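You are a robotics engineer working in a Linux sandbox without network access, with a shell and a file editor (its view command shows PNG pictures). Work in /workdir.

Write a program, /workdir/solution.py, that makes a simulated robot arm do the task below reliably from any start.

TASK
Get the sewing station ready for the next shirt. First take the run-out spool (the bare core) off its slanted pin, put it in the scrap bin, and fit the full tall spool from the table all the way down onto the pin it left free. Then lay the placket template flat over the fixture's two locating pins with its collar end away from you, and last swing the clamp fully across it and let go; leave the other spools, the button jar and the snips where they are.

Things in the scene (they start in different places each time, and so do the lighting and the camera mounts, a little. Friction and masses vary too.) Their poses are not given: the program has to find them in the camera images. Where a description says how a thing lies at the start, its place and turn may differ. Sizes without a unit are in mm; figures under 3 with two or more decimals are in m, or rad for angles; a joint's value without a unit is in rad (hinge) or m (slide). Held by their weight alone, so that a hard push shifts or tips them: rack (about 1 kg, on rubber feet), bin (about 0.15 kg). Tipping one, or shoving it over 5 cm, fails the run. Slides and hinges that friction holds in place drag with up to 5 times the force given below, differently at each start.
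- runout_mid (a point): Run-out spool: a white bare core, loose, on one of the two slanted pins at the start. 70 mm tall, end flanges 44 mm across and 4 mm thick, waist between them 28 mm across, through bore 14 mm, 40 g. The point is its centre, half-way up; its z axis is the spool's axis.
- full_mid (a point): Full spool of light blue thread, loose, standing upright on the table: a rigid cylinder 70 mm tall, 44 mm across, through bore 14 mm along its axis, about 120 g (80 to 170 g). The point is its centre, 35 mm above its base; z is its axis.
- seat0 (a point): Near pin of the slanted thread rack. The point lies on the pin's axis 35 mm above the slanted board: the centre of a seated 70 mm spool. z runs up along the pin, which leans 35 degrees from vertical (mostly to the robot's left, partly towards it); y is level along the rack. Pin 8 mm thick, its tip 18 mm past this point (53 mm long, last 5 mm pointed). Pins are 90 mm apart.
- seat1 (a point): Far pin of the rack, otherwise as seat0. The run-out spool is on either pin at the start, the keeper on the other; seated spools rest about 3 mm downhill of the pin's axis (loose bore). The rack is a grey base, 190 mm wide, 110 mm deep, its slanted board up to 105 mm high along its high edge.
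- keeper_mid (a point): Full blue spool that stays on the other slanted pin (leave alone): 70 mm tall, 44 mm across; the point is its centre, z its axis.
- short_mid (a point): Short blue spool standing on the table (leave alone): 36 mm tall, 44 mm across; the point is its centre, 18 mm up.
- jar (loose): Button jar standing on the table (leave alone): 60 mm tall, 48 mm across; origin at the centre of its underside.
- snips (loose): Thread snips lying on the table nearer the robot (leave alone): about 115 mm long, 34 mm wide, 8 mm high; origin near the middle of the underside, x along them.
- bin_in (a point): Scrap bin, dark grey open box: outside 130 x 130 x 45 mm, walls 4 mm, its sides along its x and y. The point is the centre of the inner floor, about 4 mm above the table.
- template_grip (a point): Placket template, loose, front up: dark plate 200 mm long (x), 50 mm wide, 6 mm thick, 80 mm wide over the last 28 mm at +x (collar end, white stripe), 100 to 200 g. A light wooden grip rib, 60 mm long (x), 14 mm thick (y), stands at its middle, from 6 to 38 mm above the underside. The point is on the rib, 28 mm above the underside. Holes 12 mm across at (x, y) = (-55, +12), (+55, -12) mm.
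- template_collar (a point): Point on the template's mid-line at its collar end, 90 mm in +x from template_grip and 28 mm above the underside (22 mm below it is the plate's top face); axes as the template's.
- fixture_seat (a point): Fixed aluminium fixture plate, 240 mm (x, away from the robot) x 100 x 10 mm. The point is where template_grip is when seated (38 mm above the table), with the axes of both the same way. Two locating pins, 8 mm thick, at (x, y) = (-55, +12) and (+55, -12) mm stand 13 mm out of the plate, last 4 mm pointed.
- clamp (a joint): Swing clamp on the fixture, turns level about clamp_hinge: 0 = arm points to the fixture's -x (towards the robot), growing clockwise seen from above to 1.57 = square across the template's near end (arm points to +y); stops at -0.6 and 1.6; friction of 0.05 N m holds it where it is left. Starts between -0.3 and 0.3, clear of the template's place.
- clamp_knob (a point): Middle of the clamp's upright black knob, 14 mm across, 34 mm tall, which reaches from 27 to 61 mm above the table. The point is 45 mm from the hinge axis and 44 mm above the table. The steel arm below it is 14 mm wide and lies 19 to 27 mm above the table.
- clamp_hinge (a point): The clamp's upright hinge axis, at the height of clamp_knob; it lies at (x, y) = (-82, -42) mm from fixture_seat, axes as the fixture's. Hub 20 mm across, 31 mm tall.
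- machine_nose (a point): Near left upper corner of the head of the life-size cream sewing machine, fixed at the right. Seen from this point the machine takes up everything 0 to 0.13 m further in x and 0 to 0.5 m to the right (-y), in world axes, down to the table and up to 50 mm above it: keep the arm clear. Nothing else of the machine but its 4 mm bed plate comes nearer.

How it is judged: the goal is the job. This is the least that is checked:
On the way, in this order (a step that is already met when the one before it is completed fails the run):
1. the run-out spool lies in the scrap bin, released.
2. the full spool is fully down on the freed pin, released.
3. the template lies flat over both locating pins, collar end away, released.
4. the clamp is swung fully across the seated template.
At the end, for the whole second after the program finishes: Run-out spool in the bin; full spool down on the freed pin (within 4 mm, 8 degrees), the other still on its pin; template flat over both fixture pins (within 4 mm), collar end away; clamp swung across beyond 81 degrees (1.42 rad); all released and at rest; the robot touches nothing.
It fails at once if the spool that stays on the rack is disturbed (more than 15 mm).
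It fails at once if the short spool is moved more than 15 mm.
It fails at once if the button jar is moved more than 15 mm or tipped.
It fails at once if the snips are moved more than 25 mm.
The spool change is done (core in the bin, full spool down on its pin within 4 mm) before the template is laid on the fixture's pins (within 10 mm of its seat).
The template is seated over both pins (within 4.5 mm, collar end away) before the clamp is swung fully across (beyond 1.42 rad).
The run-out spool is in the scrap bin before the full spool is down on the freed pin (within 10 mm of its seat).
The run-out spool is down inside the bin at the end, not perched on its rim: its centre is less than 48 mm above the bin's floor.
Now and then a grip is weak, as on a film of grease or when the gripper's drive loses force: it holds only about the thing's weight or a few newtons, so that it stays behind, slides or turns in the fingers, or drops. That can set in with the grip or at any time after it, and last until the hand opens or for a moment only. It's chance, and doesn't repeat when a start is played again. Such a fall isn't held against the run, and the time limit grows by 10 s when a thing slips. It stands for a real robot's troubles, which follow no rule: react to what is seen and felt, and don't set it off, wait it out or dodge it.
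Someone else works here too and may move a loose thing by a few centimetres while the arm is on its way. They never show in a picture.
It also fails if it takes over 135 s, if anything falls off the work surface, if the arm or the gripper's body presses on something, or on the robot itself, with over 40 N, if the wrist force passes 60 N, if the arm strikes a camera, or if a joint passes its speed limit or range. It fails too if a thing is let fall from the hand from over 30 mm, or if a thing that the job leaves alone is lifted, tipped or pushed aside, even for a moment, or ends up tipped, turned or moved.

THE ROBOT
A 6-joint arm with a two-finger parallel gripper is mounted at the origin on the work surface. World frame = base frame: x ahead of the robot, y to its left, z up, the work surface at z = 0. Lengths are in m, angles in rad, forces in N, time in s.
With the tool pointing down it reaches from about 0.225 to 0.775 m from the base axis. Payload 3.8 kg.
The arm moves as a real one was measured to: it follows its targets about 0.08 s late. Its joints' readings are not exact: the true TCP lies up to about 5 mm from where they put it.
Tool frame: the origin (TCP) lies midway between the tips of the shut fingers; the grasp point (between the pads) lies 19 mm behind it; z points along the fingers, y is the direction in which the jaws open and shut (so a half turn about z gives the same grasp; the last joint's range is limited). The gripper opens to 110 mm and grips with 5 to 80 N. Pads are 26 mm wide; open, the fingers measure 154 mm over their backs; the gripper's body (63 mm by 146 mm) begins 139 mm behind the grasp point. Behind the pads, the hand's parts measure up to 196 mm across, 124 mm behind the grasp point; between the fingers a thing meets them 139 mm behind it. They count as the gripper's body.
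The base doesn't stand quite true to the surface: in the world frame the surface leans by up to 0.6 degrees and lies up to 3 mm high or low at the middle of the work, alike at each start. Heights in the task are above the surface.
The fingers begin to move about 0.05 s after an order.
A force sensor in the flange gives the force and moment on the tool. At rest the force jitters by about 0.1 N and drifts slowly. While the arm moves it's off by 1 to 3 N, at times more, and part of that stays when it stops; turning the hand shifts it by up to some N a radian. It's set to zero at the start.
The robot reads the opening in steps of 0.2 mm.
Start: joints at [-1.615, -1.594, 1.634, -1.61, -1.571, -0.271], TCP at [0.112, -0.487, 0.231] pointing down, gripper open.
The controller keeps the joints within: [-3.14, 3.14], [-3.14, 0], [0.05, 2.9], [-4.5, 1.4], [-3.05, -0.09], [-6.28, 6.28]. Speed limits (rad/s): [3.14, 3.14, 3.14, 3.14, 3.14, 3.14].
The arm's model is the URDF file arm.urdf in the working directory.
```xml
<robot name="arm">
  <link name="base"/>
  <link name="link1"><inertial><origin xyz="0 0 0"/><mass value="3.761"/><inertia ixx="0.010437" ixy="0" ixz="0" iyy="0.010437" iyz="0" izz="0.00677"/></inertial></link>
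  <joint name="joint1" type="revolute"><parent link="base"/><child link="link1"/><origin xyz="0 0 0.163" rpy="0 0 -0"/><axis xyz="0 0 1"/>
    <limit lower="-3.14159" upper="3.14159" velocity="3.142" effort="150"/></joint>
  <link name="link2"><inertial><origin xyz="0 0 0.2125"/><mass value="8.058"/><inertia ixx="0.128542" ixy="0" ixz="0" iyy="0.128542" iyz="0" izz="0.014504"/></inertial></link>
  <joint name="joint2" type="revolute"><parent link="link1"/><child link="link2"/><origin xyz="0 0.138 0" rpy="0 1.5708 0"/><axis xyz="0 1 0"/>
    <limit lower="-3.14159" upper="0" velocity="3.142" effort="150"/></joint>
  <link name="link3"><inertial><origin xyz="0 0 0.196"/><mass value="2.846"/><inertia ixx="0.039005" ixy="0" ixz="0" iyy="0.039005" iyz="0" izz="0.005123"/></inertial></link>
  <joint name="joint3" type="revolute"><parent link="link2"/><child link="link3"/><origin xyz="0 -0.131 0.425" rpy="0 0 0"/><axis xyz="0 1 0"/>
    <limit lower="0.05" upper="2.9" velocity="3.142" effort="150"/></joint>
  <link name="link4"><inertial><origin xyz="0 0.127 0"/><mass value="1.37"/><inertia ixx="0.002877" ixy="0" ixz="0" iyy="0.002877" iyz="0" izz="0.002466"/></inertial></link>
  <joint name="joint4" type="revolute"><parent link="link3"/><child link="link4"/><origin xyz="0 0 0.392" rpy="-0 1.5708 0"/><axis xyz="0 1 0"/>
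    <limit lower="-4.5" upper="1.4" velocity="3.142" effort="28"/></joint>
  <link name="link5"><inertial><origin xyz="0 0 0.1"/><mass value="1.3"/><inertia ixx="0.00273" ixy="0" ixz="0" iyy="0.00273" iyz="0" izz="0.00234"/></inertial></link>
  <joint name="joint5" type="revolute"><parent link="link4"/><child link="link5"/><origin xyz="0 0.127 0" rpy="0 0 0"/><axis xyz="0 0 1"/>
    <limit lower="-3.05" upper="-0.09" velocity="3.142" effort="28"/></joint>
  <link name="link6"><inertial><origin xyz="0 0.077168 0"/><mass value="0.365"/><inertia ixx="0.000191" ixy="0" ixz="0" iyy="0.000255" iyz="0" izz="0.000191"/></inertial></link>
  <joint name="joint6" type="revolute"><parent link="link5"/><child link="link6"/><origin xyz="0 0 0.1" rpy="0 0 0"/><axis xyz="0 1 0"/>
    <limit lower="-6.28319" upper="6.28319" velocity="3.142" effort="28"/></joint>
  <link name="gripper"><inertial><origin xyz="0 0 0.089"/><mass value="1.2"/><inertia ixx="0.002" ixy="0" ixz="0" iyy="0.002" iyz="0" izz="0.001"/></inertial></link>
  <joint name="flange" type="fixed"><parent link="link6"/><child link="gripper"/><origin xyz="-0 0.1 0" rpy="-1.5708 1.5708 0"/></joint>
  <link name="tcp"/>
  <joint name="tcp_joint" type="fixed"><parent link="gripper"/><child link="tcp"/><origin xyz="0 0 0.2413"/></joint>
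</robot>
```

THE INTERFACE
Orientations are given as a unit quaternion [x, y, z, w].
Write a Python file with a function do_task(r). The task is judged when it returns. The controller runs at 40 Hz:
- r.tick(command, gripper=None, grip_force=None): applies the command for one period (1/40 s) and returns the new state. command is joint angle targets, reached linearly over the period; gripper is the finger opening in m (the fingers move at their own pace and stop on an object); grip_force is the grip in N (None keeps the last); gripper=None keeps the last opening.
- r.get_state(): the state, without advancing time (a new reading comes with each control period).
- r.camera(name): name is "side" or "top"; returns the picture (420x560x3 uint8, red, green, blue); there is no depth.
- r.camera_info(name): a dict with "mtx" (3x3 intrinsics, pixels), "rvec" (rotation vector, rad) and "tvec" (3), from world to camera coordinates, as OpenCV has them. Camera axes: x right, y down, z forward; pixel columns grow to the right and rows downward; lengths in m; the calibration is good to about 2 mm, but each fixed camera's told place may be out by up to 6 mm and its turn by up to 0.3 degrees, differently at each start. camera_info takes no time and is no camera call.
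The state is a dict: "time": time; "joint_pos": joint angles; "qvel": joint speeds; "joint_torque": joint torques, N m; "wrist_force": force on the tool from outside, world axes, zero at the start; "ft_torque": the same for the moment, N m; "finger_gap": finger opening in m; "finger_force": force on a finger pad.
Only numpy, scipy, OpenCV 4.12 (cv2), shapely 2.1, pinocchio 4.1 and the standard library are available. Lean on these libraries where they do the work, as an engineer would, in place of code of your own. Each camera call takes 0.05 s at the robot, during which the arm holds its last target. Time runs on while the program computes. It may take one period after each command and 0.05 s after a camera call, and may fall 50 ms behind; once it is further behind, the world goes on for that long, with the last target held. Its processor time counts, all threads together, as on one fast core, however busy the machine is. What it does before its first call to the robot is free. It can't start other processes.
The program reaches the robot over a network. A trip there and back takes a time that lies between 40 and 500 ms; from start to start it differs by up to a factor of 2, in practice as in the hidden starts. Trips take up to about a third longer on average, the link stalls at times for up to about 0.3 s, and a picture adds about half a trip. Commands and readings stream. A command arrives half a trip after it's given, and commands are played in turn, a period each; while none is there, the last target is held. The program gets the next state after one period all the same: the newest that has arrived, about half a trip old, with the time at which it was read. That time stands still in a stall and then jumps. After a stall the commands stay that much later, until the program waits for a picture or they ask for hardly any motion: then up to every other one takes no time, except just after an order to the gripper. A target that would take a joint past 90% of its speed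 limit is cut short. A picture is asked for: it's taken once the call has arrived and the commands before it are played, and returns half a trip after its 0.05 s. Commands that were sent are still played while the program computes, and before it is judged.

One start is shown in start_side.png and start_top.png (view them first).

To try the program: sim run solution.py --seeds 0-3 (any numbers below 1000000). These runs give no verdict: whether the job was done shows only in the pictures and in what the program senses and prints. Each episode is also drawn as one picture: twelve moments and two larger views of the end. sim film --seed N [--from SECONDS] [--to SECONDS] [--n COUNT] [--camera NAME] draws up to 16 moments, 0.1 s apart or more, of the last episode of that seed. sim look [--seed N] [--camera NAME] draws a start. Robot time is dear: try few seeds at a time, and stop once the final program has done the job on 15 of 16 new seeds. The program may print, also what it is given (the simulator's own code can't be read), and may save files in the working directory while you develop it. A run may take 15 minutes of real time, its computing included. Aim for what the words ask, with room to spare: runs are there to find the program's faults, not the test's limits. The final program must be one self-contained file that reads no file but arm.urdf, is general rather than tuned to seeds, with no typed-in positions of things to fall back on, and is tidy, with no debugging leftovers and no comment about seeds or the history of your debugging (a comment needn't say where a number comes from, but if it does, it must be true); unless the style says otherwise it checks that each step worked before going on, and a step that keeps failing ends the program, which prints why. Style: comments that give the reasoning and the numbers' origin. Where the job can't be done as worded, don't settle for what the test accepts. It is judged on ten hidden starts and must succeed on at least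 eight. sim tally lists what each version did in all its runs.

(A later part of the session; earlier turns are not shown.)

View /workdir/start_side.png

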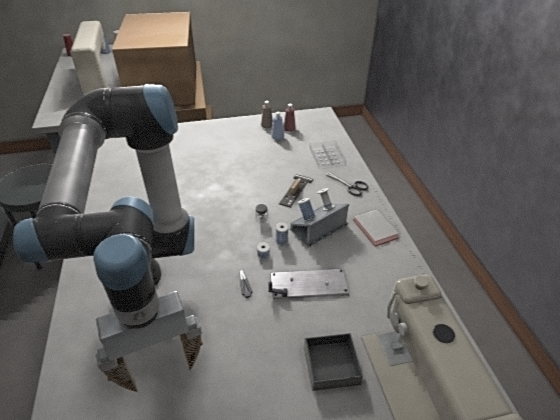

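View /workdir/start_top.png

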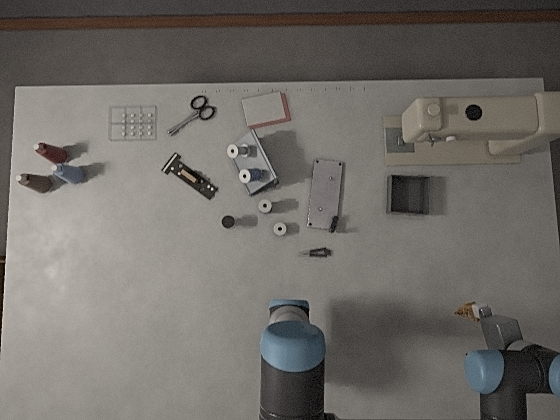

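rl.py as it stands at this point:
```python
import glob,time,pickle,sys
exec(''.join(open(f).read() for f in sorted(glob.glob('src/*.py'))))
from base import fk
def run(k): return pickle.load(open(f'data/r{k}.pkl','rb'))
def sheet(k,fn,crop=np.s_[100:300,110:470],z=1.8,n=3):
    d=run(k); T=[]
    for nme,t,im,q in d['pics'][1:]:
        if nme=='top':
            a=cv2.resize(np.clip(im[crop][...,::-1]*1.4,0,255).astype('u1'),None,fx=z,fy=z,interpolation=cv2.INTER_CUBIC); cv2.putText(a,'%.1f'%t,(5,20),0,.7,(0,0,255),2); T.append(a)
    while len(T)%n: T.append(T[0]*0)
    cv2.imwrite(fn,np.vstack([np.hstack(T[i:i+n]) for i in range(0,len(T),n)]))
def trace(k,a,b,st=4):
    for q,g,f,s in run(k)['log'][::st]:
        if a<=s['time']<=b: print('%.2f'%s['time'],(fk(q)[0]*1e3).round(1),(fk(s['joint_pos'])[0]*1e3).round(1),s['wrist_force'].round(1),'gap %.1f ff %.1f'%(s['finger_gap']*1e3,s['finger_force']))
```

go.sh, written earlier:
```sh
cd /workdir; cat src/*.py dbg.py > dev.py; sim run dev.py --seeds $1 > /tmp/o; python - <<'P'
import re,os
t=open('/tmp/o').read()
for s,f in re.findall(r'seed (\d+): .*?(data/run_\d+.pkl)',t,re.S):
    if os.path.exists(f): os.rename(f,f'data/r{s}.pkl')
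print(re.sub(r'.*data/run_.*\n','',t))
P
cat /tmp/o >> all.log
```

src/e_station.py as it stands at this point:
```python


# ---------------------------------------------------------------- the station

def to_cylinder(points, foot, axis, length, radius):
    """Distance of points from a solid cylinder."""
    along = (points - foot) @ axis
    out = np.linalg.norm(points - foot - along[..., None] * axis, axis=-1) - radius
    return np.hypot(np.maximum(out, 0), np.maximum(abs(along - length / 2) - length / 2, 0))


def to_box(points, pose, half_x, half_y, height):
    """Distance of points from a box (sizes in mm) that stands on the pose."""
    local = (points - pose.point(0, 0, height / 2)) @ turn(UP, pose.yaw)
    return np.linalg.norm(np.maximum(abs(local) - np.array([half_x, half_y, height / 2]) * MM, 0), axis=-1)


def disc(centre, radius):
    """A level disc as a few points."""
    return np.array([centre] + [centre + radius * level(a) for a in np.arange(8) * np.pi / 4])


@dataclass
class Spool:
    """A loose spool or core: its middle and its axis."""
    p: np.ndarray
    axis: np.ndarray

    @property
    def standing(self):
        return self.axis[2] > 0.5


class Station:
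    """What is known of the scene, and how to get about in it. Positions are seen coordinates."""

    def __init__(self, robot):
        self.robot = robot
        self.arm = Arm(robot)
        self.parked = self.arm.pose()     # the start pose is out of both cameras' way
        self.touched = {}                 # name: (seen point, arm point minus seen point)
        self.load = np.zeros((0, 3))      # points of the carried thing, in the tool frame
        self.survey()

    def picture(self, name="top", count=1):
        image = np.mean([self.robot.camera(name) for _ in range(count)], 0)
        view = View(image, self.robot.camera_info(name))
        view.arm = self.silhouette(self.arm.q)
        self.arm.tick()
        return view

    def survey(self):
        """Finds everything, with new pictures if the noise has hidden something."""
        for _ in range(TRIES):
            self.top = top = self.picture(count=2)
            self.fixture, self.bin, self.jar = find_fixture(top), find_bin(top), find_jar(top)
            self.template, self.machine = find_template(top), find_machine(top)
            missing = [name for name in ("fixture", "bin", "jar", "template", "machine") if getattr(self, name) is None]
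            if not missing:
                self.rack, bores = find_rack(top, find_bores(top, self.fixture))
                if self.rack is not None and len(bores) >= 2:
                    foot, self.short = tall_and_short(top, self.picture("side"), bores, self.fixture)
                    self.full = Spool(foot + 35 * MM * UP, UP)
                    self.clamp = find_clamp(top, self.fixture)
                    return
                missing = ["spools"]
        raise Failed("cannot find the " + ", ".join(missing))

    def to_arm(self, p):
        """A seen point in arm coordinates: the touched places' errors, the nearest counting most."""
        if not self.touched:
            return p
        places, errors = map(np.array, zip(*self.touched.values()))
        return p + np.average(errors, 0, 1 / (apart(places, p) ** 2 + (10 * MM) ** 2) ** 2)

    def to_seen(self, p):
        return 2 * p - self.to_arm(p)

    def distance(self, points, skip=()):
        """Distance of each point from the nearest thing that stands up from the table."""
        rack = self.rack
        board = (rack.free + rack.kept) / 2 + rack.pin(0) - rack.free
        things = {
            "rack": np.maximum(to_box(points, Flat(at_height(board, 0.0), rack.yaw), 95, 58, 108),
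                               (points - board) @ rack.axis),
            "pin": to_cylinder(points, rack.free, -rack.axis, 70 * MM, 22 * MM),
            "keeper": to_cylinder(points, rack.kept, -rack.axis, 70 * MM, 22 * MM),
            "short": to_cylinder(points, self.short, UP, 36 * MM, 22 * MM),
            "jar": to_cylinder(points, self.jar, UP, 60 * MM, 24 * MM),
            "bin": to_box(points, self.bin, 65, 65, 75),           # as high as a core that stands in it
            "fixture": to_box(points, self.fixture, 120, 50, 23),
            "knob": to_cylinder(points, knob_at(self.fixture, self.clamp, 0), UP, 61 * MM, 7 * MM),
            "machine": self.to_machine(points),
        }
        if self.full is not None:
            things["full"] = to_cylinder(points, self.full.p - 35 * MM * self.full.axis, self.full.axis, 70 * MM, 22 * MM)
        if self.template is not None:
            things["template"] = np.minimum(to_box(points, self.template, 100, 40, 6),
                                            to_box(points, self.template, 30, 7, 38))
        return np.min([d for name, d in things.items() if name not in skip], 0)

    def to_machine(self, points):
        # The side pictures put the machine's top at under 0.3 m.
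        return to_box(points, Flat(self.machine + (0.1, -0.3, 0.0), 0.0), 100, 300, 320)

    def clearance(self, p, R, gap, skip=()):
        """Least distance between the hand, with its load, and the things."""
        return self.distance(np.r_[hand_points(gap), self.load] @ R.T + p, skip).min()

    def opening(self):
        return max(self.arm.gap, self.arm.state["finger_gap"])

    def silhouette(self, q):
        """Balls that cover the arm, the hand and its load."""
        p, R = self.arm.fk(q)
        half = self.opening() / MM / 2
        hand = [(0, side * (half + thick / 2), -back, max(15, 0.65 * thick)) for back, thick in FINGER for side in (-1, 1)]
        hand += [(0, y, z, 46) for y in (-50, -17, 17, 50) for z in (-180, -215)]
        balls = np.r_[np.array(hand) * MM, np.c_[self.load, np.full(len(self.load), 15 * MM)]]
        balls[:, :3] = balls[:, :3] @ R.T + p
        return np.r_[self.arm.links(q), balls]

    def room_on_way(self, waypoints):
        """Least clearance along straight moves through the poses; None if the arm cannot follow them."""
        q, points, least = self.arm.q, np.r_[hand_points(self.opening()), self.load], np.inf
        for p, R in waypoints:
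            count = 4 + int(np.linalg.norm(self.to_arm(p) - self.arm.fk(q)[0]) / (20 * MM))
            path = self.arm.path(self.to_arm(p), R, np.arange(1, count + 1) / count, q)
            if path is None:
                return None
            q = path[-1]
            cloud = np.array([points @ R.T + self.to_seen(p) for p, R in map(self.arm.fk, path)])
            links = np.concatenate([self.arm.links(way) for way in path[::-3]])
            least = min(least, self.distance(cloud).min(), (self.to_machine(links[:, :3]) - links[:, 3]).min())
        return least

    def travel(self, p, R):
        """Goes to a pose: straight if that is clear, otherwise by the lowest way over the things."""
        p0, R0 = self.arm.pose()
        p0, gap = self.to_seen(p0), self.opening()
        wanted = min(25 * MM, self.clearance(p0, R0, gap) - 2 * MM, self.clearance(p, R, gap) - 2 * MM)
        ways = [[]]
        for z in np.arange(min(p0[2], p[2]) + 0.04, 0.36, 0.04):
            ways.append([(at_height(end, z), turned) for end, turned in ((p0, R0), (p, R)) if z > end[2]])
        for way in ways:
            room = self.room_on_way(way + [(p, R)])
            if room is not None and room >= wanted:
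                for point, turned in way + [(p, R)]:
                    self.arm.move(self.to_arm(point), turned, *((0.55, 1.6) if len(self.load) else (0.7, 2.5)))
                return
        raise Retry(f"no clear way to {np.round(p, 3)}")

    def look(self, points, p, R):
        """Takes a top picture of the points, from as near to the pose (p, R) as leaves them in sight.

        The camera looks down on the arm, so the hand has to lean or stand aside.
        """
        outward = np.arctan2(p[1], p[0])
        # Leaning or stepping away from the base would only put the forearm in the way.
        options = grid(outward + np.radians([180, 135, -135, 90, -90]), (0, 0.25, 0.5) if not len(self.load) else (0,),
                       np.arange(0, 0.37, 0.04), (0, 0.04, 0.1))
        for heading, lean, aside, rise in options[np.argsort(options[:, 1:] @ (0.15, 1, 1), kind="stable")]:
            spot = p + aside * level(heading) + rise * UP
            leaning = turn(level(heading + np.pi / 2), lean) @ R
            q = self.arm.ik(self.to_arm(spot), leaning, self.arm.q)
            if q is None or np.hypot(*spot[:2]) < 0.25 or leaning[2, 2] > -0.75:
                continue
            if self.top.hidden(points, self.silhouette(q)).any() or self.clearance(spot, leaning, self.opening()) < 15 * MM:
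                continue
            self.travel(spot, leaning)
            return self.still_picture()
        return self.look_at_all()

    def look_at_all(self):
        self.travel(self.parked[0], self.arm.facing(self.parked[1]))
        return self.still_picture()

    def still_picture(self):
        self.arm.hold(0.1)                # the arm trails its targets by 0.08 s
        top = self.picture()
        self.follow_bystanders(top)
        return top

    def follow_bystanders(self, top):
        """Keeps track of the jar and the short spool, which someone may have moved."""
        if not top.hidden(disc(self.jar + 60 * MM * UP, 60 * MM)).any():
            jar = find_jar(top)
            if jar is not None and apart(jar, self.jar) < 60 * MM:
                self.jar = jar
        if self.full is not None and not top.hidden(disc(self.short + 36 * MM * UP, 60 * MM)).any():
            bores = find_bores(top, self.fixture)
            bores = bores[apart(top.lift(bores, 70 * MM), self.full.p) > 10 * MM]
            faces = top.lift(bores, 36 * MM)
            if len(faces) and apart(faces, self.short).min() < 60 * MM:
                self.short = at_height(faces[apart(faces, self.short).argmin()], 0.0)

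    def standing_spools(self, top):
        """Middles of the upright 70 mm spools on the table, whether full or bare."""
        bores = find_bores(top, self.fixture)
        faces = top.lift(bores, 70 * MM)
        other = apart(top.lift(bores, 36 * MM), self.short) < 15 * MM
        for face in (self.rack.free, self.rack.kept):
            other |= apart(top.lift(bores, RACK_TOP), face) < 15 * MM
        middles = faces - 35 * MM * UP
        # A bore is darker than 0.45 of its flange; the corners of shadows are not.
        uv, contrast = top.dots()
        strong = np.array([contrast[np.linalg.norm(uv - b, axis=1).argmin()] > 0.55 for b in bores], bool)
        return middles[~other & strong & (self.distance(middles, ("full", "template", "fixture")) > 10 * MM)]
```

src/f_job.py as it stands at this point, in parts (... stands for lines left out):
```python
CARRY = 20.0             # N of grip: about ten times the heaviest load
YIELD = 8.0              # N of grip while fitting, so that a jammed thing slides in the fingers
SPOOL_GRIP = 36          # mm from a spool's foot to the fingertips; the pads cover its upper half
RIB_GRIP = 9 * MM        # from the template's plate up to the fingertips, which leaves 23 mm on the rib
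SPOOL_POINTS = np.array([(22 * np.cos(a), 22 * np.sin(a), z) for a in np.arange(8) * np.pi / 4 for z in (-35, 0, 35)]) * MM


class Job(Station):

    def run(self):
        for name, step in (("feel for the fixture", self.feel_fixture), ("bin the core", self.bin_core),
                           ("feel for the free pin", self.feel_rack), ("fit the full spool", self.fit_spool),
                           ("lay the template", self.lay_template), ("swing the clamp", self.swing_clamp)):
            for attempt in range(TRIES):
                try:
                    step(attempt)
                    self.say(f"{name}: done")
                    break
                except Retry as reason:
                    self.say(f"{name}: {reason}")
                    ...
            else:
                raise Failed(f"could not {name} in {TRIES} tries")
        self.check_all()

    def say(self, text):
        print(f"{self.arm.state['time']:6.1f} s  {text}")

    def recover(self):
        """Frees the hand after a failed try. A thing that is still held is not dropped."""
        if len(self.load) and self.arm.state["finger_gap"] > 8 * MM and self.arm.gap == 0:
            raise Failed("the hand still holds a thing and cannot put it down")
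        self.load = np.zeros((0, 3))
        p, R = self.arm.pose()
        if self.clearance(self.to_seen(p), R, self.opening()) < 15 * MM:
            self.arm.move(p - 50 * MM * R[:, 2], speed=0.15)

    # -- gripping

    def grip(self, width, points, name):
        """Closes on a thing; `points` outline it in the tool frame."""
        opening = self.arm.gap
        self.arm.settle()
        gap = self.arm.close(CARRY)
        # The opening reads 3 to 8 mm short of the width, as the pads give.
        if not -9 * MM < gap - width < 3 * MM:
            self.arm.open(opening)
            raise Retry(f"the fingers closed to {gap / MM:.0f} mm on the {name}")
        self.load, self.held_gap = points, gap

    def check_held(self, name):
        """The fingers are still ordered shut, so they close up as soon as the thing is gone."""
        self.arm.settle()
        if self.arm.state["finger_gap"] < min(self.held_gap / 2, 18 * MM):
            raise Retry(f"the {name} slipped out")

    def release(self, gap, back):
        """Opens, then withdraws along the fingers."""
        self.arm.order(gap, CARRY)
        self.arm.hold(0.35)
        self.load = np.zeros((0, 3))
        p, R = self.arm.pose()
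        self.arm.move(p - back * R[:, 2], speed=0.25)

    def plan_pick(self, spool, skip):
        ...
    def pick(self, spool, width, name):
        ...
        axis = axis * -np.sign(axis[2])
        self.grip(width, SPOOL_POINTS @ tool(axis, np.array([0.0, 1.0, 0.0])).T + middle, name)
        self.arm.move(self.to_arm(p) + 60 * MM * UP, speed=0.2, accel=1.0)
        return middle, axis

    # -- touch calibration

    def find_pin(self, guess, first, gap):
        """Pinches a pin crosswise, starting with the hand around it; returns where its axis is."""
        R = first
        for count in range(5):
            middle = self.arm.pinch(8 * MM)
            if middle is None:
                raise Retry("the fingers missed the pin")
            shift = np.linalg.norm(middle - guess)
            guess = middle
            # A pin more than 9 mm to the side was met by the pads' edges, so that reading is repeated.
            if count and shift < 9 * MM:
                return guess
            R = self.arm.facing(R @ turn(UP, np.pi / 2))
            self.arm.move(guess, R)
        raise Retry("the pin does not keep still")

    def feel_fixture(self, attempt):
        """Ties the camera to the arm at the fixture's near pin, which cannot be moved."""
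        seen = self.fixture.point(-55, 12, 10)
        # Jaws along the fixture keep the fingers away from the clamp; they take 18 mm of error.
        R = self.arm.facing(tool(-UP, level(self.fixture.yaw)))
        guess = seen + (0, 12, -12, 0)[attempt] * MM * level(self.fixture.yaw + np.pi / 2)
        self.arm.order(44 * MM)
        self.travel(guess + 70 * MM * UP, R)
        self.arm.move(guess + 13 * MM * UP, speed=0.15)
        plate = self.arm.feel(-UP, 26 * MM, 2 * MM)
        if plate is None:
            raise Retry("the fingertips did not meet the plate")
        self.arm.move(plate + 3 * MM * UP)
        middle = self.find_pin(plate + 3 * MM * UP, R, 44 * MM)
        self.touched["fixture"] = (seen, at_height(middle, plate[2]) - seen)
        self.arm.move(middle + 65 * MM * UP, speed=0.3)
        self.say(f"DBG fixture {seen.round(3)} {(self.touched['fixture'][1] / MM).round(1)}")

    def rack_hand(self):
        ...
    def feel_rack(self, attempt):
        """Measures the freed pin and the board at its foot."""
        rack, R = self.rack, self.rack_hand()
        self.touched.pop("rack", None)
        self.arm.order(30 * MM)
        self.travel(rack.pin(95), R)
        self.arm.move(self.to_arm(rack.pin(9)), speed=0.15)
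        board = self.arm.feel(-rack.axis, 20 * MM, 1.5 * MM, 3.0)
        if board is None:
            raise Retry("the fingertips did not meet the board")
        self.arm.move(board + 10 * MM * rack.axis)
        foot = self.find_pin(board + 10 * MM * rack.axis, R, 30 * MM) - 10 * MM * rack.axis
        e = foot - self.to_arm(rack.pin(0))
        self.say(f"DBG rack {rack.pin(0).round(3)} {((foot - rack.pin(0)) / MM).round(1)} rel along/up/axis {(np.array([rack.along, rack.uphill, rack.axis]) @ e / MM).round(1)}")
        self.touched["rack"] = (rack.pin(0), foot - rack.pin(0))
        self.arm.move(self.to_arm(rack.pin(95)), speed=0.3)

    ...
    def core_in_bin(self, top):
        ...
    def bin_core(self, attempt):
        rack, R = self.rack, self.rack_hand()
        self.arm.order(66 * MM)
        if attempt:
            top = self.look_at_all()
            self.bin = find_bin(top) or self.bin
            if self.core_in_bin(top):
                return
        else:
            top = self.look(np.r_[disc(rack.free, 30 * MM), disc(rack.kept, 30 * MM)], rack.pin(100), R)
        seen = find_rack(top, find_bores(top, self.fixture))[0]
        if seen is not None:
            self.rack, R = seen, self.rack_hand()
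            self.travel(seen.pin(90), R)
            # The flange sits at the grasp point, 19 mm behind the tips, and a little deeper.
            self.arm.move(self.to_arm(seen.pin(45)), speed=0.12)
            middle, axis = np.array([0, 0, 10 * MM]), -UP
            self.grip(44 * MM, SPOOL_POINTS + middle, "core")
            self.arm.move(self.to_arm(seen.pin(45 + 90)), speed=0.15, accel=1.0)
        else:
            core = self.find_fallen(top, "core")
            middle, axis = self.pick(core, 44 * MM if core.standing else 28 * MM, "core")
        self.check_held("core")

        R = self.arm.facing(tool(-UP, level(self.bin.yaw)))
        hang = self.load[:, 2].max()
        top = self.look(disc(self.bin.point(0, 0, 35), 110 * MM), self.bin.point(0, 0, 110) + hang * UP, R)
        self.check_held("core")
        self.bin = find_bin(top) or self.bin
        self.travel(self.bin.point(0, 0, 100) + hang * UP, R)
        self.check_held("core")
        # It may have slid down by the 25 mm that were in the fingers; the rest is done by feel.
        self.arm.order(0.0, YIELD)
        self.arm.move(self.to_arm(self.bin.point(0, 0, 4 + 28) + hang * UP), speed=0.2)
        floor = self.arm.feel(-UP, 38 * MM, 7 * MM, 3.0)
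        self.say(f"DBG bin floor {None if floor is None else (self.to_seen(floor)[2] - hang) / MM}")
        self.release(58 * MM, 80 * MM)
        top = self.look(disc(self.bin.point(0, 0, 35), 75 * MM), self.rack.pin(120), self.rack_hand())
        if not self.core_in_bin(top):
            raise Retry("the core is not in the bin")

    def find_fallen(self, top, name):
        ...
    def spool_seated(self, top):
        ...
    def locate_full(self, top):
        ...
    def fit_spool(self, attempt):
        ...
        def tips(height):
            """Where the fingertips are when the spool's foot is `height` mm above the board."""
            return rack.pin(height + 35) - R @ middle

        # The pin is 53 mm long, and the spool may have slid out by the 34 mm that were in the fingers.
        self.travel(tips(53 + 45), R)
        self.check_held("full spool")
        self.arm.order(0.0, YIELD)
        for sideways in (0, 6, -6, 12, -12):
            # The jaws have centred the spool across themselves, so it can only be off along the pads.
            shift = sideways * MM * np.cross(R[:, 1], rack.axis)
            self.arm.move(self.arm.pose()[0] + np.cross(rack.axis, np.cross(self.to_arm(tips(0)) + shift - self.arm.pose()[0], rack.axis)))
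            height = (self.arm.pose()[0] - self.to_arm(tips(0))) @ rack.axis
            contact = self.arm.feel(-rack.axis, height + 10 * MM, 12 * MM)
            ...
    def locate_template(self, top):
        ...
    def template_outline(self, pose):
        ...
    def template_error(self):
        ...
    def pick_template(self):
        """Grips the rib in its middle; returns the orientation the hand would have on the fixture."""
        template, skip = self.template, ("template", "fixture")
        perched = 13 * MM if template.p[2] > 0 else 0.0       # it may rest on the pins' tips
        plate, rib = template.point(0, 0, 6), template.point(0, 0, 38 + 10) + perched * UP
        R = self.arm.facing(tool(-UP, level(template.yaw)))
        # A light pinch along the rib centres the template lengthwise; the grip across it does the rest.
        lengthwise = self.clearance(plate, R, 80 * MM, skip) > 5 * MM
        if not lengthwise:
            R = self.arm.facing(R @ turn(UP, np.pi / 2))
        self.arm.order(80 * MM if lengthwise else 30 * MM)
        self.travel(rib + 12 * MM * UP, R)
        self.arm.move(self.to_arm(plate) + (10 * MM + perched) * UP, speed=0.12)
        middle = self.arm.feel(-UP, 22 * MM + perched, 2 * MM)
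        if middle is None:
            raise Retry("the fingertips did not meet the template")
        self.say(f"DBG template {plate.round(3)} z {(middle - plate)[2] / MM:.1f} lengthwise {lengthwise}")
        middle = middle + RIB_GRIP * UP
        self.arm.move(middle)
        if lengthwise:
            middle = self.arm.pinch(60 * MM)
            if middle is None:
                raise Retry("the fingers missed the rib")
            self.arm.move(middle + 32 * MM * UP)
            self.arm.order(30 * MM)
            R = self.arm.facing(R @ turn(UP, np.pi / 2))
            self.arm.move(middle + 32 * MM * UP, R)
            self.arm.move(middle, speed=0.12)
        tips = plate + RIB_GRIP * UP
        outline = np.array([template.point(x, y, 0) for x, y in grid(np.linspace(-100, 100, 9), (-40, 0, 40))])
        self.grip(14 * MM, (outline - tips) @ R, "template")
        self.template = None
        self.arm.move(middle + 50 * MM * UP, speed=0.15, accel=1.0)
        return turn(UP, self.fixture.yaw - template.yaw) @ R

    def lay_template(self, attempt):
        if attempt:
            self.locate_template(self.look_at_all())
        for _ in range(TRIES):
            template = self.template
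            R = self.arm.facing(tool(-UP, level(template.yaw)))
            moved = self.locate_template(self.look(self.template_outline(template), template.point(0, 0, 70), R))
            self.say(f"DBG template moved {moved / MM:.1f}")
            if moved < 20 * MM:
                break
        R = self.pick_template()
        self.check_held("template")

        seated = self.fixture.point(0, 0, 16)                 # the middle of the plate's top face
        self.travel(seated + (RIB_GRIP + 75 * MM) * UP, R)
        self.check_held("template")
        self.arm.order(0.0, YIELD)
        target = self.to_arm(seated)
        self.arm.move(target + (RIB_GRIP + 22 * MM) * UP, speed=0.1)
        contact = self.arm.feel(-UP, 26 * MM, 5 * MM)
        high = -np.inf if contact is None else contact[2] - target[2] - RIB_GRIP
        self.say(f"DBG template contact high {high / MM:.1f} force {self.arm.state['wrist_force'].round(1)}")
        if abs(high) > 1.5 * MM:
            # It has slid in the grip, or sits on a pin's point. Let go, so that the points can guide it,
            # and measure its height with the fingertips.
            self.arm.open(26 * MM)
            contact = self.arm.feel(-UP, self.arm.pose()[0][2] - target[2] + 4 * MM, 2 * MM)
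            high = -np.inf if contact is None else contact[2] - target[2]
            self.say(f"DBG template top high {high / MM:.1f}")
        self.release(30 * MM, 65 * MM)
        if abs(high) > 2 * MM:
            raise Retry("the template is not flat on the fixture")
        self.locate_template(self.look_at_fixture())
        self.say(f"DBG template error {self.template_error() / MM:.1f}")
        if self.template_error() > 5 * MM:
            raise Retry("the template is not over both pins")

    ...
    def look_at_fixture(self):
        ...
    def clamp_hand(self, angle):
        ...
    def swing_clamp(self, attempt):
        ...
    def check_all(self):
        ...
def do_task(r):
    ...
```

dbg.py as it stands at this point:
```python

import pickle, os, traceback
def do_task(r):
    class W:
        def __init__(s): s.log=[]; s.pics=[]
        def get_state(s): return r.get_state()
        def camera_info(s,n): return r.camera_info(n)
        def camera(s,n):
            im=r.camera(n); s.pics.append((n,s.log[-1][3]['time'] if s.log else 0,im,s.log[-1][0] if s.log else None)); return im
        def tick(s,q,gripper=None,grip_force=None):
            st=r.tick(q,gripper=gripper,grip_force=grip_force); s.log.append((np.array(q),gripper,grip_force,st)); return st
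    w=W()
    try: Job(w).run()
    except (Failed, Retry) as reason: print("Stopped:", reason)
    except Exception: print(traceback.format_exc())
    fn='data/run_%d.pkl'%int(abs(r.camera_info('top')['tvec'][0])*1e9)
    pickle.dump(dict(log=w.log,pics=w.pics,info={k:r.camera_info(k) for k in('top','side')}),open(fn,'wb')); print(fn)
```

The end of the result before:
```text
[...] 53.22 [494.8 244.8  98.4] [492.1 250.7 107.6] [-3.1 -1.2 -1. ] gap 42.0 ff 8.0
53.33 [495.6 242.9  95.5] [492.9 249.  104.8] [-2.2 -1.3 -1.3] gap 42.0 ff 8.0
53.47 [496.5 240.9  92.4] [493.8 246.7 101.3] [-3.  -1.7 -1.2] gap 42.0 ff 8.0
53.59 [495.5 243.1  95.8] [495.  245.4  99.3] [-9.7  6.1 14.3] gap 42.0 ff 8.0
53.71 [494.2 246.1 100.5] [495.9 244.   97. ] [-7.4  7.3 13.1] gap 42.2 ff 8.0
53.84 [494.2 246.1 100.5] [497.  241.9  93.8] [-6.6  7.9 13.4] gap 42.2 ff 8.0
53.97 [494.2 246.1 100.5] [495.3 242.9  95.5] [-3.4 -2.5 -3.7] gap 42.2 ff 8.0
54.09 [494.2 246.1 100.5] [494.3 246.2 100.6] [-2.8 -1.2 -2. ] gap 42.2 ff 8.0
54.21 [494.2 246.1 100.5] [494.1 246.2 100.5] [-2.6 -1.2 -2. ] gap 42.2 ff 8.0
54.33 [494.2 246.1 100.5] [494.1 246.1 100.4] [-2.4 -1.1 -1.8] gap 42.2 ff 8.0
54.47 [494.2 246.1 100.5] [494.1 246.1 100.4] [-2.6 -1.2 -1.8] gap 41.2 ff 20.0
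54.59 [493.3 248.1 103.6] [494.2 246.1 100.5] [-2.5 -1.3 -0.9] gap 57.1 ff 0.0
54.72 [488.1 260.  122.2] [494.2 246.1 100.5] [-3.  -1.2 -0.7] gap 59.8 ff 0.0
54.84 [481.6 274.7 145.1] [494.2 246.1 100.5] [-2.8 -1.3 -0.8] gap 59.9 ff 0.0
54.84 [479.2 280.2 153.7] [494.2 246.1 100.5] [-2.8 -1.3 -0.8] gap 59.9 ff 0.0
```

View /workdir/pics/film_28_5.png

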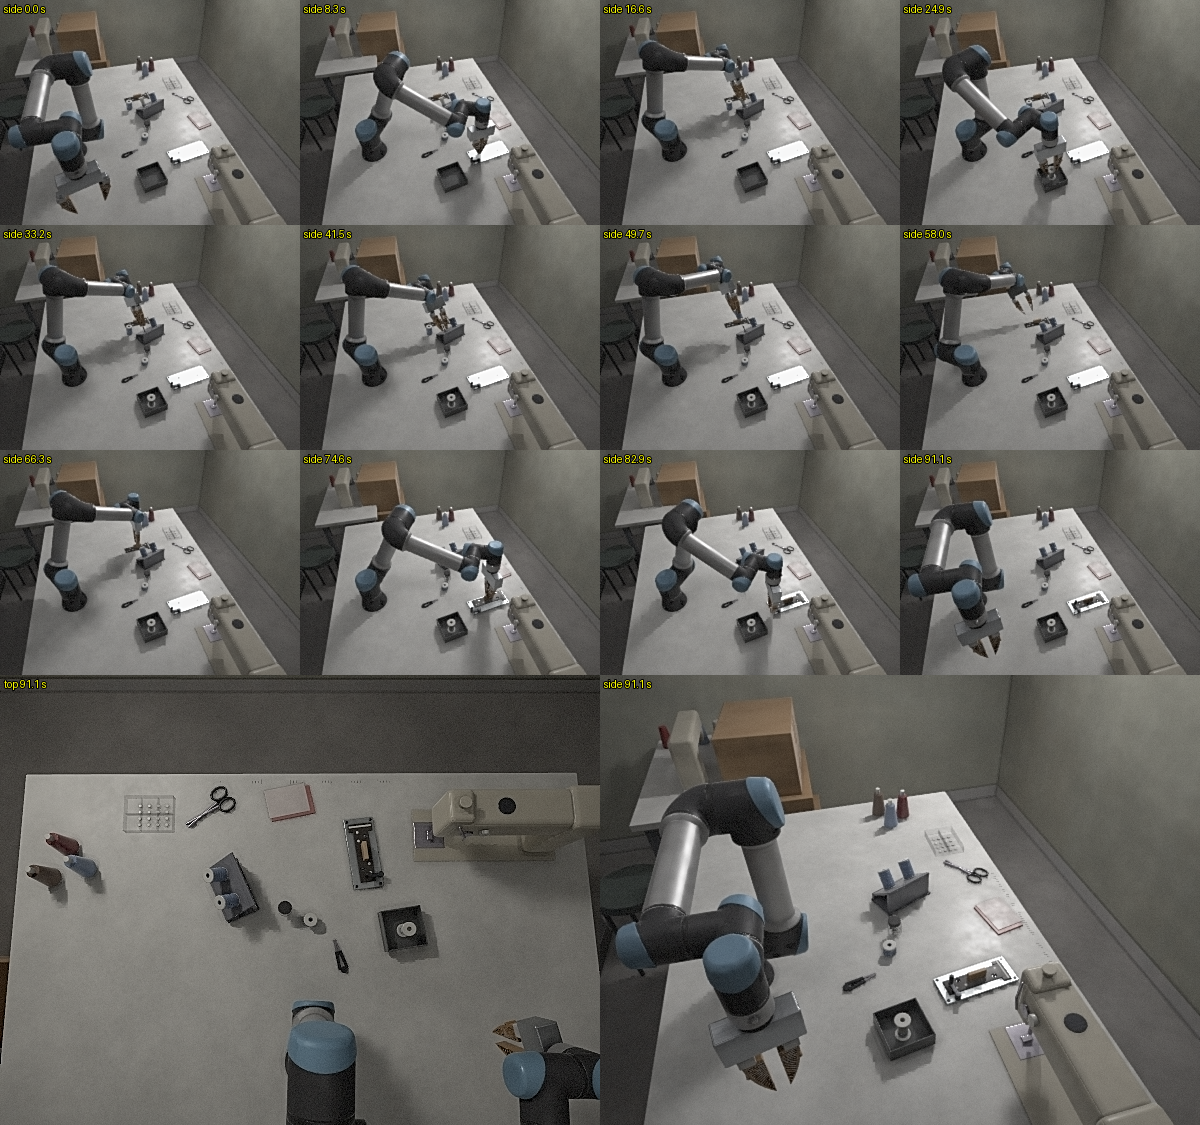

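```bash
cd /workdir; cat > y2.py <<'E'
from rl import *
rel={0:(-.4,-.4,-.9),1:(-.5,-.9,.5),2:(-.8,1.3,-.7),3:(-1,1.9,-.2),4:(-.6,-1.2,.7),5:(-.8,-.9,.4)}
for k in rel:
    d=run(k); V=[(t,View(im,d['info']['top'])) for n,t,im,q in d['pics'] if n=='top']
    fx=find_fixture(V[0][1]); rk,_=find_rack(V[0][1],find_bores(V[0][1],fx)); o=[]
    f=V[-1][1].lift(find_bores(V[-1][1],fx),RACK_TOP); e=(f[apart(f,rk.free).argmin()]-rk.free)/MM
    e=np.array([rk.along,rk.uphill,rk.axis])@e
    print(k,'free moved',e.round(1),'true err',(np.array(rel[k])-e).round(1),'far' if rk.free[0]>rk.kept[0] else 'near')
E
python y2.py
```

```text
0 free moved [ 1.8  0.3 -0.2] true err [-2.2 -0.7 -0.7] far
1 free moved [ 1.4  1.2 -0.8] true err [-1.9 -2.1  1.3] near
2 free moved [ 1.4  0.9 -0.6] true err [-2.2  0.4 -0.1] near
3 free moved [ 0.9  0.2 -0.2] true err [-1.9  1.7 -0. ] near
4 free moved [ 2.1  1.5 -1.1] true err [-2.7 -2.7  1.8] far
5 free moved [ 3.8  0.6 -0.4] true err [-4.6 -1.5  0.8] near
```

```bash
cd /workdir; python - <<'E'
def sub(fn,a,b,new):
    s=open(fn).read(); i=s.index(a); j=s.index(b,i) if b else len(s); open(fn,'w').write(s[:i]+new+s[j:])
def rep(fn,a,b):
    s=open(fn).read(); assert a in s,a; open(fn,'w').write(s.replace(a,b))
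A='src/d_arm.py'; S='src/e_station.py'; J='src/f_job.py'
sub(A,"    def feel(","    def open(",'''    def lost(self):
        """While carrying, the fingers are still ordered shut, so they close up as soon as the thing is gone."""
        return self.held is not None and self.state["finger_gap"] < self.held / 2

    def feel(self, direction, distance, lead=2 * MM, rush=0.0, limit=4.0):
        """Advances until something pushes back with `limit` N; returns where that was, or None.

        The target never runs more than `lead` ahead of the last reading. That bounds the force
        whatever the network does, as hand and arm together give about 1 mm per 10 N. Over the
        first `rush` of the way it may run 10 mm ahead: that is for a carried thing, which
        slides in the fingers before the force gets large.
        """
        self.settle()
        rest = self.force()
        start, R = self.pose()
        sent, pressed, moved = 0.0, 0, self.state["time"]
        while self.state["time"] < moved + 1.5 and not self.lost():
            reached = (self.measured() - start) @ direction
            pressed = pressed + 1 if (rest - self.state["wrist_force"]) @ direction > limit else 0
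            if pressed == 1:
                contact = start + reached * direction
            elif pressed == 2:                                 # a single reading may be noise
                self.move(contact - 0.3 * MM * direction, accel=10)
                return contact
            elif reached > distance - 0.2 * MM:
                break
            allowed = max(lead, min(10 * MM, rush - reached))
            ahead = min(distance, reached + allowed, sent + allowed * PERIOD / 0.35)
            if ahead > sent + 0.01 * MM:
                sent, moved = ahead, self.state["time"]
            self.tick(self.ik(start + sent * direction, R, self.q))
        return None

''')
s=open(A).read()
s+='''
    def graze(self, width):
        """As pinch, but for a thing that would slide: the fingers creep in and stop at the first touch."""
        opening = self.gap
        self.order(width + 10 * MM, 5.0)
        self.settle()
        while self.state["finger_force"] < 0.3 and self.state["finger_gap"] > self.gap + 0.5 * MM:
            self.tick()
        middle, R = self.pose()
        rest = self.force() if self.state["finger_force"] < 0.3 else self.free_force
        self.free_force = rest
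        return middle
'''
rep(A,'''ordered

''','''ordered
        self.held = None                                       # the opening read on the thing being carried

''')
s=open(A).read()
s+='''
    def graze(self, width):
        """As pinch, but for a thing that slides easily: the fingers creep in and stop at the first touch."""
        self.settle()
        opening, (middle, R) = self.gap, self.pose()
        rest = self.force()
        self.order(width + 10 * MM, 5.0)
        deadline = self.state["time"] + 4.0
        while self.state["finger_force"] < 0.3 and self.state["finger_gap"] > width / 2 and self.state["time"] < deadline:
            # At 6 mm/s each finger runs on for about 1 mm before the touch is known.
            self.order(max(0.0, self.gap - 6 * MM * PERIOD))
        pushes = []
        while abs(self.state["finger_gap"] - self.gap) > 0.4 * MM and len(pushes) < 24 or len(pushes) < 8:
            self.tick()
            pushes.append((self.state["wrist_force"] - rest) @ R[:, 1])
        gap = self.state["finger_gap"]
        self.order(opening)
        self.hold(0.2)
        if gap < width / 2:
            return None
        # A light touch shows at an opening 1 mm under the width.
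        return middle + np.clip(np.mean(pushes) / 0.5, -1, 1) * max(0.0, gap - width + MM) / 2 * R[:, 1]
'''
open(A,'w').write(s)

sub(S,"    def room_on_way","    def look(",'''    def room_on_way(self, waypoints):
        """Fingertip positions and clearances along straight moves through the poses; None if out of reach."""
        q, points = self.arm.q, np.r_[hand_points(self.opening()), self.load]
        path = []
        for p, R in waypoints:
            count = 4 + int(np.linalg.norm(self.to_arm(p) - self.arm.fk(q)[0]) / (20 * MM))
            leg = self.arm.path(self.to_arm(p), R, np.arange(1, count + 1) / count, q)
            if leg is None:
                return None
            path.extend(leg)
            q = leg[-1]
        links = np.concatenate([self.arm.links(q) for q in path[::-3]])
        if (self.to_machine(links[:, :3]) < links[:, 3] + 10 * MM).any():
            return None
        poses = [(self.to_seen(p), R) for p, R in map(self.arm.fk, path)]
        cloud = np.array([points @ R.T + p for p, R in poses])
        return np.array([p for p, _ in poses]), self.distance(cloud).min(1)

    def travel(self, p, R):
        """Goes to a pose: straight if that is clear, otherwise by the lowest way over the things."""
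        p0, R0 = self.arm.pose()
        p0, gap, carrying = self.to_seen(p0), self.opening(), len(self.load) > 0
        ways = [[(p, R)]]
        for z in np.arange(min(p0[2], p[2]) + 0.04, 0.37, 0.04):
            ways.append([(at_height(end, z), turned) for end, turned in ((p0, R0), (p, R)) if z > end[2]] + [(p, R)])
        ends = [(end, self.clearance(end, turned, gap) - 3 * MM) for end, turned in ((p0, R0), (p, R))]
        for way in ways:
            found = self.room_on_way(way)
            if found is None:
                continue
            # A load may sag in the grip, so it gets more room. Near the ends only their own room is to be had.
            wanted = 45 * MM if carrying else 25 * MM
            for end, room in ends:
                wanted = np.minimum(wanted, room + 0.5 * apart(found[0], end))
            if (found[1] >= wanted).all():
                for point, turned in way:
                    self.arm.move(self.to_arm(point), turned, *((0.55, 1.6) if carrying else (0.7, 2.5)))
                return
        raise Retry(f"no clear way to {np.round(p, 3)}")

''')
sub(S,"        for heading, lean","    def look_at_all",'''        spots = p + options[:, 2:3] * np.array([level(a) for a in options[:, 0]]) + options[:, 3:] * UP
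        detour = np.linalg.norm(spots - self.arm.pose()[0], axis=1)
        for k in np.argsort(options[:, 1:] @ (0.1, 1, 1) + 0.4 * detour):
            spot, (heading, lean) = spots[k], options[k, :2]
            leaning = turn(level(heading + np.pi / 2), lean) @ R
            if np.hypot(*spot[:2]) < 0.25 or leaning[2, 2] > -0.7:
                continue
            q = self.arm.ik(self.to_arm(spot), leaning, self.arm.q)
            if q is None or self.top.hidden(points, self.silhouette(q)).any():
                continue
            if self.clearance(spot, leaning, self.opening()) > (30 * MM if len(self.load) else 18 * MM):
                try:
                    way = self.plan(spot, leaning)
                except Retry:
                    continue
                self.follow(way)
                return self.still_picture()
        return self.look_at_all()

''')
rep(S,'''    def travel(self, p, R):
        """Goes to a pose: straight''','''    def plan(self, p, R):
        """A way to a pose: straight''')
rep(S,'''                for point, turned in way:
                    self.arm.move(self.to_arm(point), turned, *((0.55, 1.6) if carrying else (0.7, 2.5)))
                return
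        raise Retry(f"no clear way to {np.round(p, 3)}")
''','''                return way
        raise Retry(f"no clear way to {np.round(p, 3)}")

    def follow(self, way):
        speed, accel = (0.55, 1.6) if len(self.load) else (0.7, 2.5)
        for p, R in way:
            self.arm.move(self.to_arm(p), R, speed, accel)

    def travel(self, p, R):
        self.follow(self.plan(p, R))
''')
sub(J,"    def recover","    # -- gripping",'''    def recover(self):
        """Frees the hand after a failed try. A thing that is still held goes back where it came from."""
        self.arm.settle()
        if self.arm.held is not None and not self.arm.lost():
            if self.source is None:
                raise Failed("the hand still holds a thing and has nowhere to put it")
            p, R = self.source
            self.back_off()
            self.travel(self.to_seen(p) + 60 * MM * UP, R)
            self.arm.order(0.0, YIELD)
            self.arm.feel(-UP, 66 * MM, rush=55 * MM)
            self.release(self.arm.held + 16 * MM, 60 * MM)
        self.arm.held, self.load = None, np.zeros((0, 3))
        self.back_off()

    def back_off(self):
        """Withdraws along the fingers until the hand is clear of everything."""
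        p, R = self.arm.pose()
        for back in np.arange(0, 0.1, 0.015):
            if self.clearance(self.to_seen(p - back * R[:, 2]), R, self.opening()) > 20 * MM:
                break
        self.arm.move(p - back * R[:, 2], speed=0.15)

''')
rep(J,"self.load, self.held_gap = points, gap","self.load, self.arm.held, self.source = points, gap, self.arm.pose()")
sub(J,"    def check_held","    def release",'''    def check_held(self, name):
        self.arm.settle()
        if self.arm.lost():
            raise Retry(f"the {name} slipped out")

''')
rep(J,'''        self.arm.hold(0.35)
        self.load = np.zeros((0, 3))
''','''        self.arm.hold(0.35)
        self.arm.held, self.load = None, np.zeros((0, 3))
''')
sub(J,"    def find_pin","    def feel_fixture",'''    def find_pin(self, measure):
        """Measures a pin crosswise, starting with the fingers around it; returns where its axis is."""
        guess, R = self.arm.pose()
        for count in range(5):
            middle = measure(8 * MM)
            if middle is None:
                raise Retry("the fingers missed the pin")
            # If the pin was over 9 mm to the side, the reading before was taken with the pads' edges.
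            if count and np.linalg.norm(middle - guess) < 9 * MM:
                return middle
            guess, R = middle, self.arm.facing(R @ turn(UP, np.pi / 2))
            self.arm.move(guess, R, accel=4.0)
        raise Retry("the pin does not keep still")

''')
rep(J,"self.find_pin(plate + 3 * MM * UP, R, 44 * MM)","self.find_pin(self.arm.pinch)")
rep(J,"26 * MM, 2 * MM)","26 * MM)"); rep(J,"perched, 2 * MM)","perched)"); rep(J,"4 * MM, 2 * MM)","4 * MM)")
sub(J,'        """Measures the freed','        e = foot','''        """Measures the freed pin: with the arm stretched and tilted otherwise, it can be 5 mm off again."""
        rack, R = self.rack, self.rack_hand()
        self.touched.pop("rack", None)
        self.arm.order(30 * MM)
        self.travel(rack.pin(95), R)
        # The fingertips go well below the pin's point, which begins 48 mm above the board.
        self.arm.move(self.to_arm(rack.pin(25)), speed=0.15)
        foot = self.find_pin(self.arm.graze) - 25 * MM * rack.axis
''')
rep(J,'''"core")
            self.arm.move(self.to_arm(seen.pin(45 + 90))''','''"core")
            self.source = None
            self.arm.move(self.to_arm(seen.pin(45 + 90))''')
rep(J,"38 * MM, 7 * MM, 3.0)","36 * MM, 4 * MM, rush=26 * MM, limit=3.0)")
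rep(J,"height + 10 * MM, 12 * MM)","height + 8 * MM, 3 * MM, rush=height - 2 * MM)")
rep(J,'''        self.arm.move(target + (RIB_GRIP + 22 * MM) * UP, speed=0.1)
        contact = self.arm.feel(-UP, 26 * MM, 5 * MM)
''','''        # Tipped or sunk in the grip it would touch early, so the last 38 mm are done by feel.
        self.arm.move(target + (RIB_GRIP + 38 * MM) * UP, speed=0.15)
        contact = self.arm.feel(-UP, 42 * MM, 2.5 * MM, rush=33 * MM)
        self.check_held("template")
''')
rep(J,'''            self.arm.open(26 * MM)
''','''            self.arm.open(26 * MM)
            self.arm.held = None
''')
rep(J,'''class Job(Station):

''','''class Job(Station):

    def __init__(self, robot):
        super().__init__(robot)
        self.source = None                # the hand's pose when it gripped what it carries

''')
# dev-only fault injection
s=open('dbg.py').read()
s=s.replace("            st=r.tick(q,","""            if INJECT and s.job is not None:
                a=s.job.arm; kind=None if a.held is None else ('template' if a.held<.02 else 'core' if s.job.full is not None and 'rack' not in s.job.touched else 'full')
                if kind in INJECT and np.linalg.norm(a.fk(q)[0]-s.p0)>INJECT[kind] and s.was==kind: del INJECT[kind]; s.n=12; print('INJECT drop',kind,a.fk(q)[0].round(3))
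                if s.was!=kind: s.p0=a.fk(q)[0]
                s.was=kind
            if s.n: s.n-=1; gripper=0.0 if s.n==0 else s.job.arm.held+.012
            st=r.tick(q,""").replace("s.pics=[]","s.pics=[]; s.job=None; s.n=0; s.was=None; s.p0=np.zeros(3)").replace("try: Job(w).run()","try: w.job=Job(w); w.job.run()")
open('dbg.py','w').write(s)
s=open('go.sh').read().replace("> dev.py;",'> dev.py; echo "INJECT=dict($2)" >> dev.py;'); open('go.sh','w').write(s)
E
python -c "
from rl import *
for k,t,b in ((2,3.0,(.466,-.427)),(3,2.4,(.461,-.374))):
  for l in run(k)['log']:
    if abs(l[3]['time']-t)<.06: print(k,l[3]['time'],(fk(l[3]['joint_pos'])[0]-[*b,0]).round(3))
"; bash go.sh 6-7 core=0.3; bash go.sh 8-9 full=0.1
```

```text
2 2.9417 [-0.122  0.125  0.133]
2 2.9667 [-0.11   0.134  0.128]
2 2.9917 [-0.099  0.144  0.123]
2 3.0083 [-0.092  0.15   0.12 ]
2 3.025 [-0.085  0.155  0.116]
3 2.3583 [-0.224 -0.008  0.193]
3 2.3833 [-0.213  0.001  0.189]
3 2.4 [-0.206  0.008  0.187]
3 2.4167 [-0.198  0.014  0.185]
3 2.4583 [-0.178  0.031  0.178]
seed 6: ran (24.49 s, 0.17 s of it while the program computed)
  peaks (forces smoothed over 0.04 s; joint_speed as a share of its limit): {'wrist_N': 23.33, 'joint_speed': 0.71}
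  printed:
      11.6 s  DBG fixture [ 0.454 -0.156  0.01 ] [1.  4.2 5.8]
      11.6 s  feel for the fixture: done
    INJECT drop core [ 0.451 -0.188  0.261]
      21.2 s  bin the core: the core slipped out
    Stopped: cannot find the core
seed 7: ran (92.52 s, 0.48 s of it while the program computed)
  peaks (forces smoothed over 0.04 s; joint_speed as a share of its limit): {'wrist_N': 18.0, 'joint_speed': 0.71}
  printed:
      11.8 s  DBG fixture [ 0.598 -0.104  0.01 ] [0.1 2.7 5.1]
      11.8 s  feel for the fixture: done
    INJECT drop core [ 0.488 -0.125  0.24 ]
      22.5 s  bin the core: the core slipped out
      24.1 s  bin the core: done
      36.4 s  DBG rack [0.65  0.076 0.064] [0.1 2.7 5.1] rel along/up/axis [-0. -0.  0.]
      36.9 s  feel for the free pin: done
      39.2 s  DBG full moved 0.2
      55.1 s  DBG insertion left 0.23454550885067962 force [-1.9  1.7 -3.4]
      57.0 s  DBG seated off 0.7 keeper moved 0.4 blue 0.22 0.23
      57.0 s  fit the full spool: done
      58.5 s  DBG template moved 0.0
      63.4 s  DBG template [0.518 0.328 0.006] z 3.3 lengthwise True
      79.0 s  DBG template contact high -0.1 force [-1.7 -4.2 -1.4]
      82.0 s  DBG template error 1.6
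      82.0 s  lay the template: done
      87.8 s  DBG clamp -0.12 force [-6.4  0.9 -1.2] gap 11.6 trail 0.7
      88.6 s  swing the clamp: done
      90.9 s  DBG seated off 0.3 keeper moved 0.4 blue 0.21 0.22
      90.9 s  the station is ready
seed 6 drawn, picture: /workdir/pics/film_30_6.png
seed 7 drawn, picture: /workdir/pics/film_30_7.png
2 run

seed 8: ran (53.93 s, 0.26 s of it while the program computed)
  peaks (forces smoothed over 0.04 s; joint_speed as a share of its limit): {'wrist_N': 19.65, 'joint_speed': 0.71}; upsets: ['bin was moved 16 mm at 2.7 s']
  printed:
      11.3 s  DBG fixture [ 0.541 -0.154  0.01 ] [-0.5  4.8  5.6]
      11.3 s  feel for the fixture: done
      26.2 s  DBG bin floor 9.872125490111538
      30.3 s  bin the core: done
      38.1 s  DBG rack [0.665 0.121 0.064] [-1.5  4.   5.6] rel along/up/axis [-1.3 -0.   0. ]
      38.5 s  feel for the free pin: done
      40.4 s  DBG full moved 0.2
    INJECT drop full [0.457 0.019 0.149]
      48.0 s  fit the full spool: the full spool slipped out
      52.4 s  DBG seated off 90.5 keeper moved 1.0 blue 0.23 0.23
    Stopped: cannot find the full spool
seed 9: ran (62.19 s, 0.23 s of it while the program computed)
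  peaks (forces smoothed over 0.04 s; joint_speed as a share of its limit): {'wrist_N': 18.15, 'joint_speed': 0.71}; upsets: ['bin was moved 22 mm at 2.6 s']
  printed:
      11.0 s  DBG fixture [ 0.609 -0.093  0.01 ] [-6.8 -1.1  4.9]
      11.0 s  feel for the fixture: done
      25.7 s  DBG bin floor 5.998583794971895
      30.1 s  bin the core: done
      38.1 s  DBG rack [0.638 0.191 0.064] [-7.3 -1.5  4.9] rel along/up/axis [-0.7 -0.   0. ]
      38.5 s  feel for the free pin: done
      39.8 s  DBG full moved 0.0
      43.2 s  fit the full spool: the full spool slipped out
      46.4 s  DBG seated off 44.3 keeper moved 0.8 blue 0.09 0.25
      48.8 s  DBG full moved 0.2
    INJECT drop full [0.478 0.217 0.149]
      55.9 s  fit the full spool: the full spool slipped out
      60.6 s  DBG seated off 44.4 keeper moved 0.9 blue 0.09 0.25
    Stopped: cannot find the full spool
seed 8 drawn, picture: /workdir/pics/film_32_8.png
seed 9 drawn, picture: /workdir/pics/film_32_9.png
2 run
```

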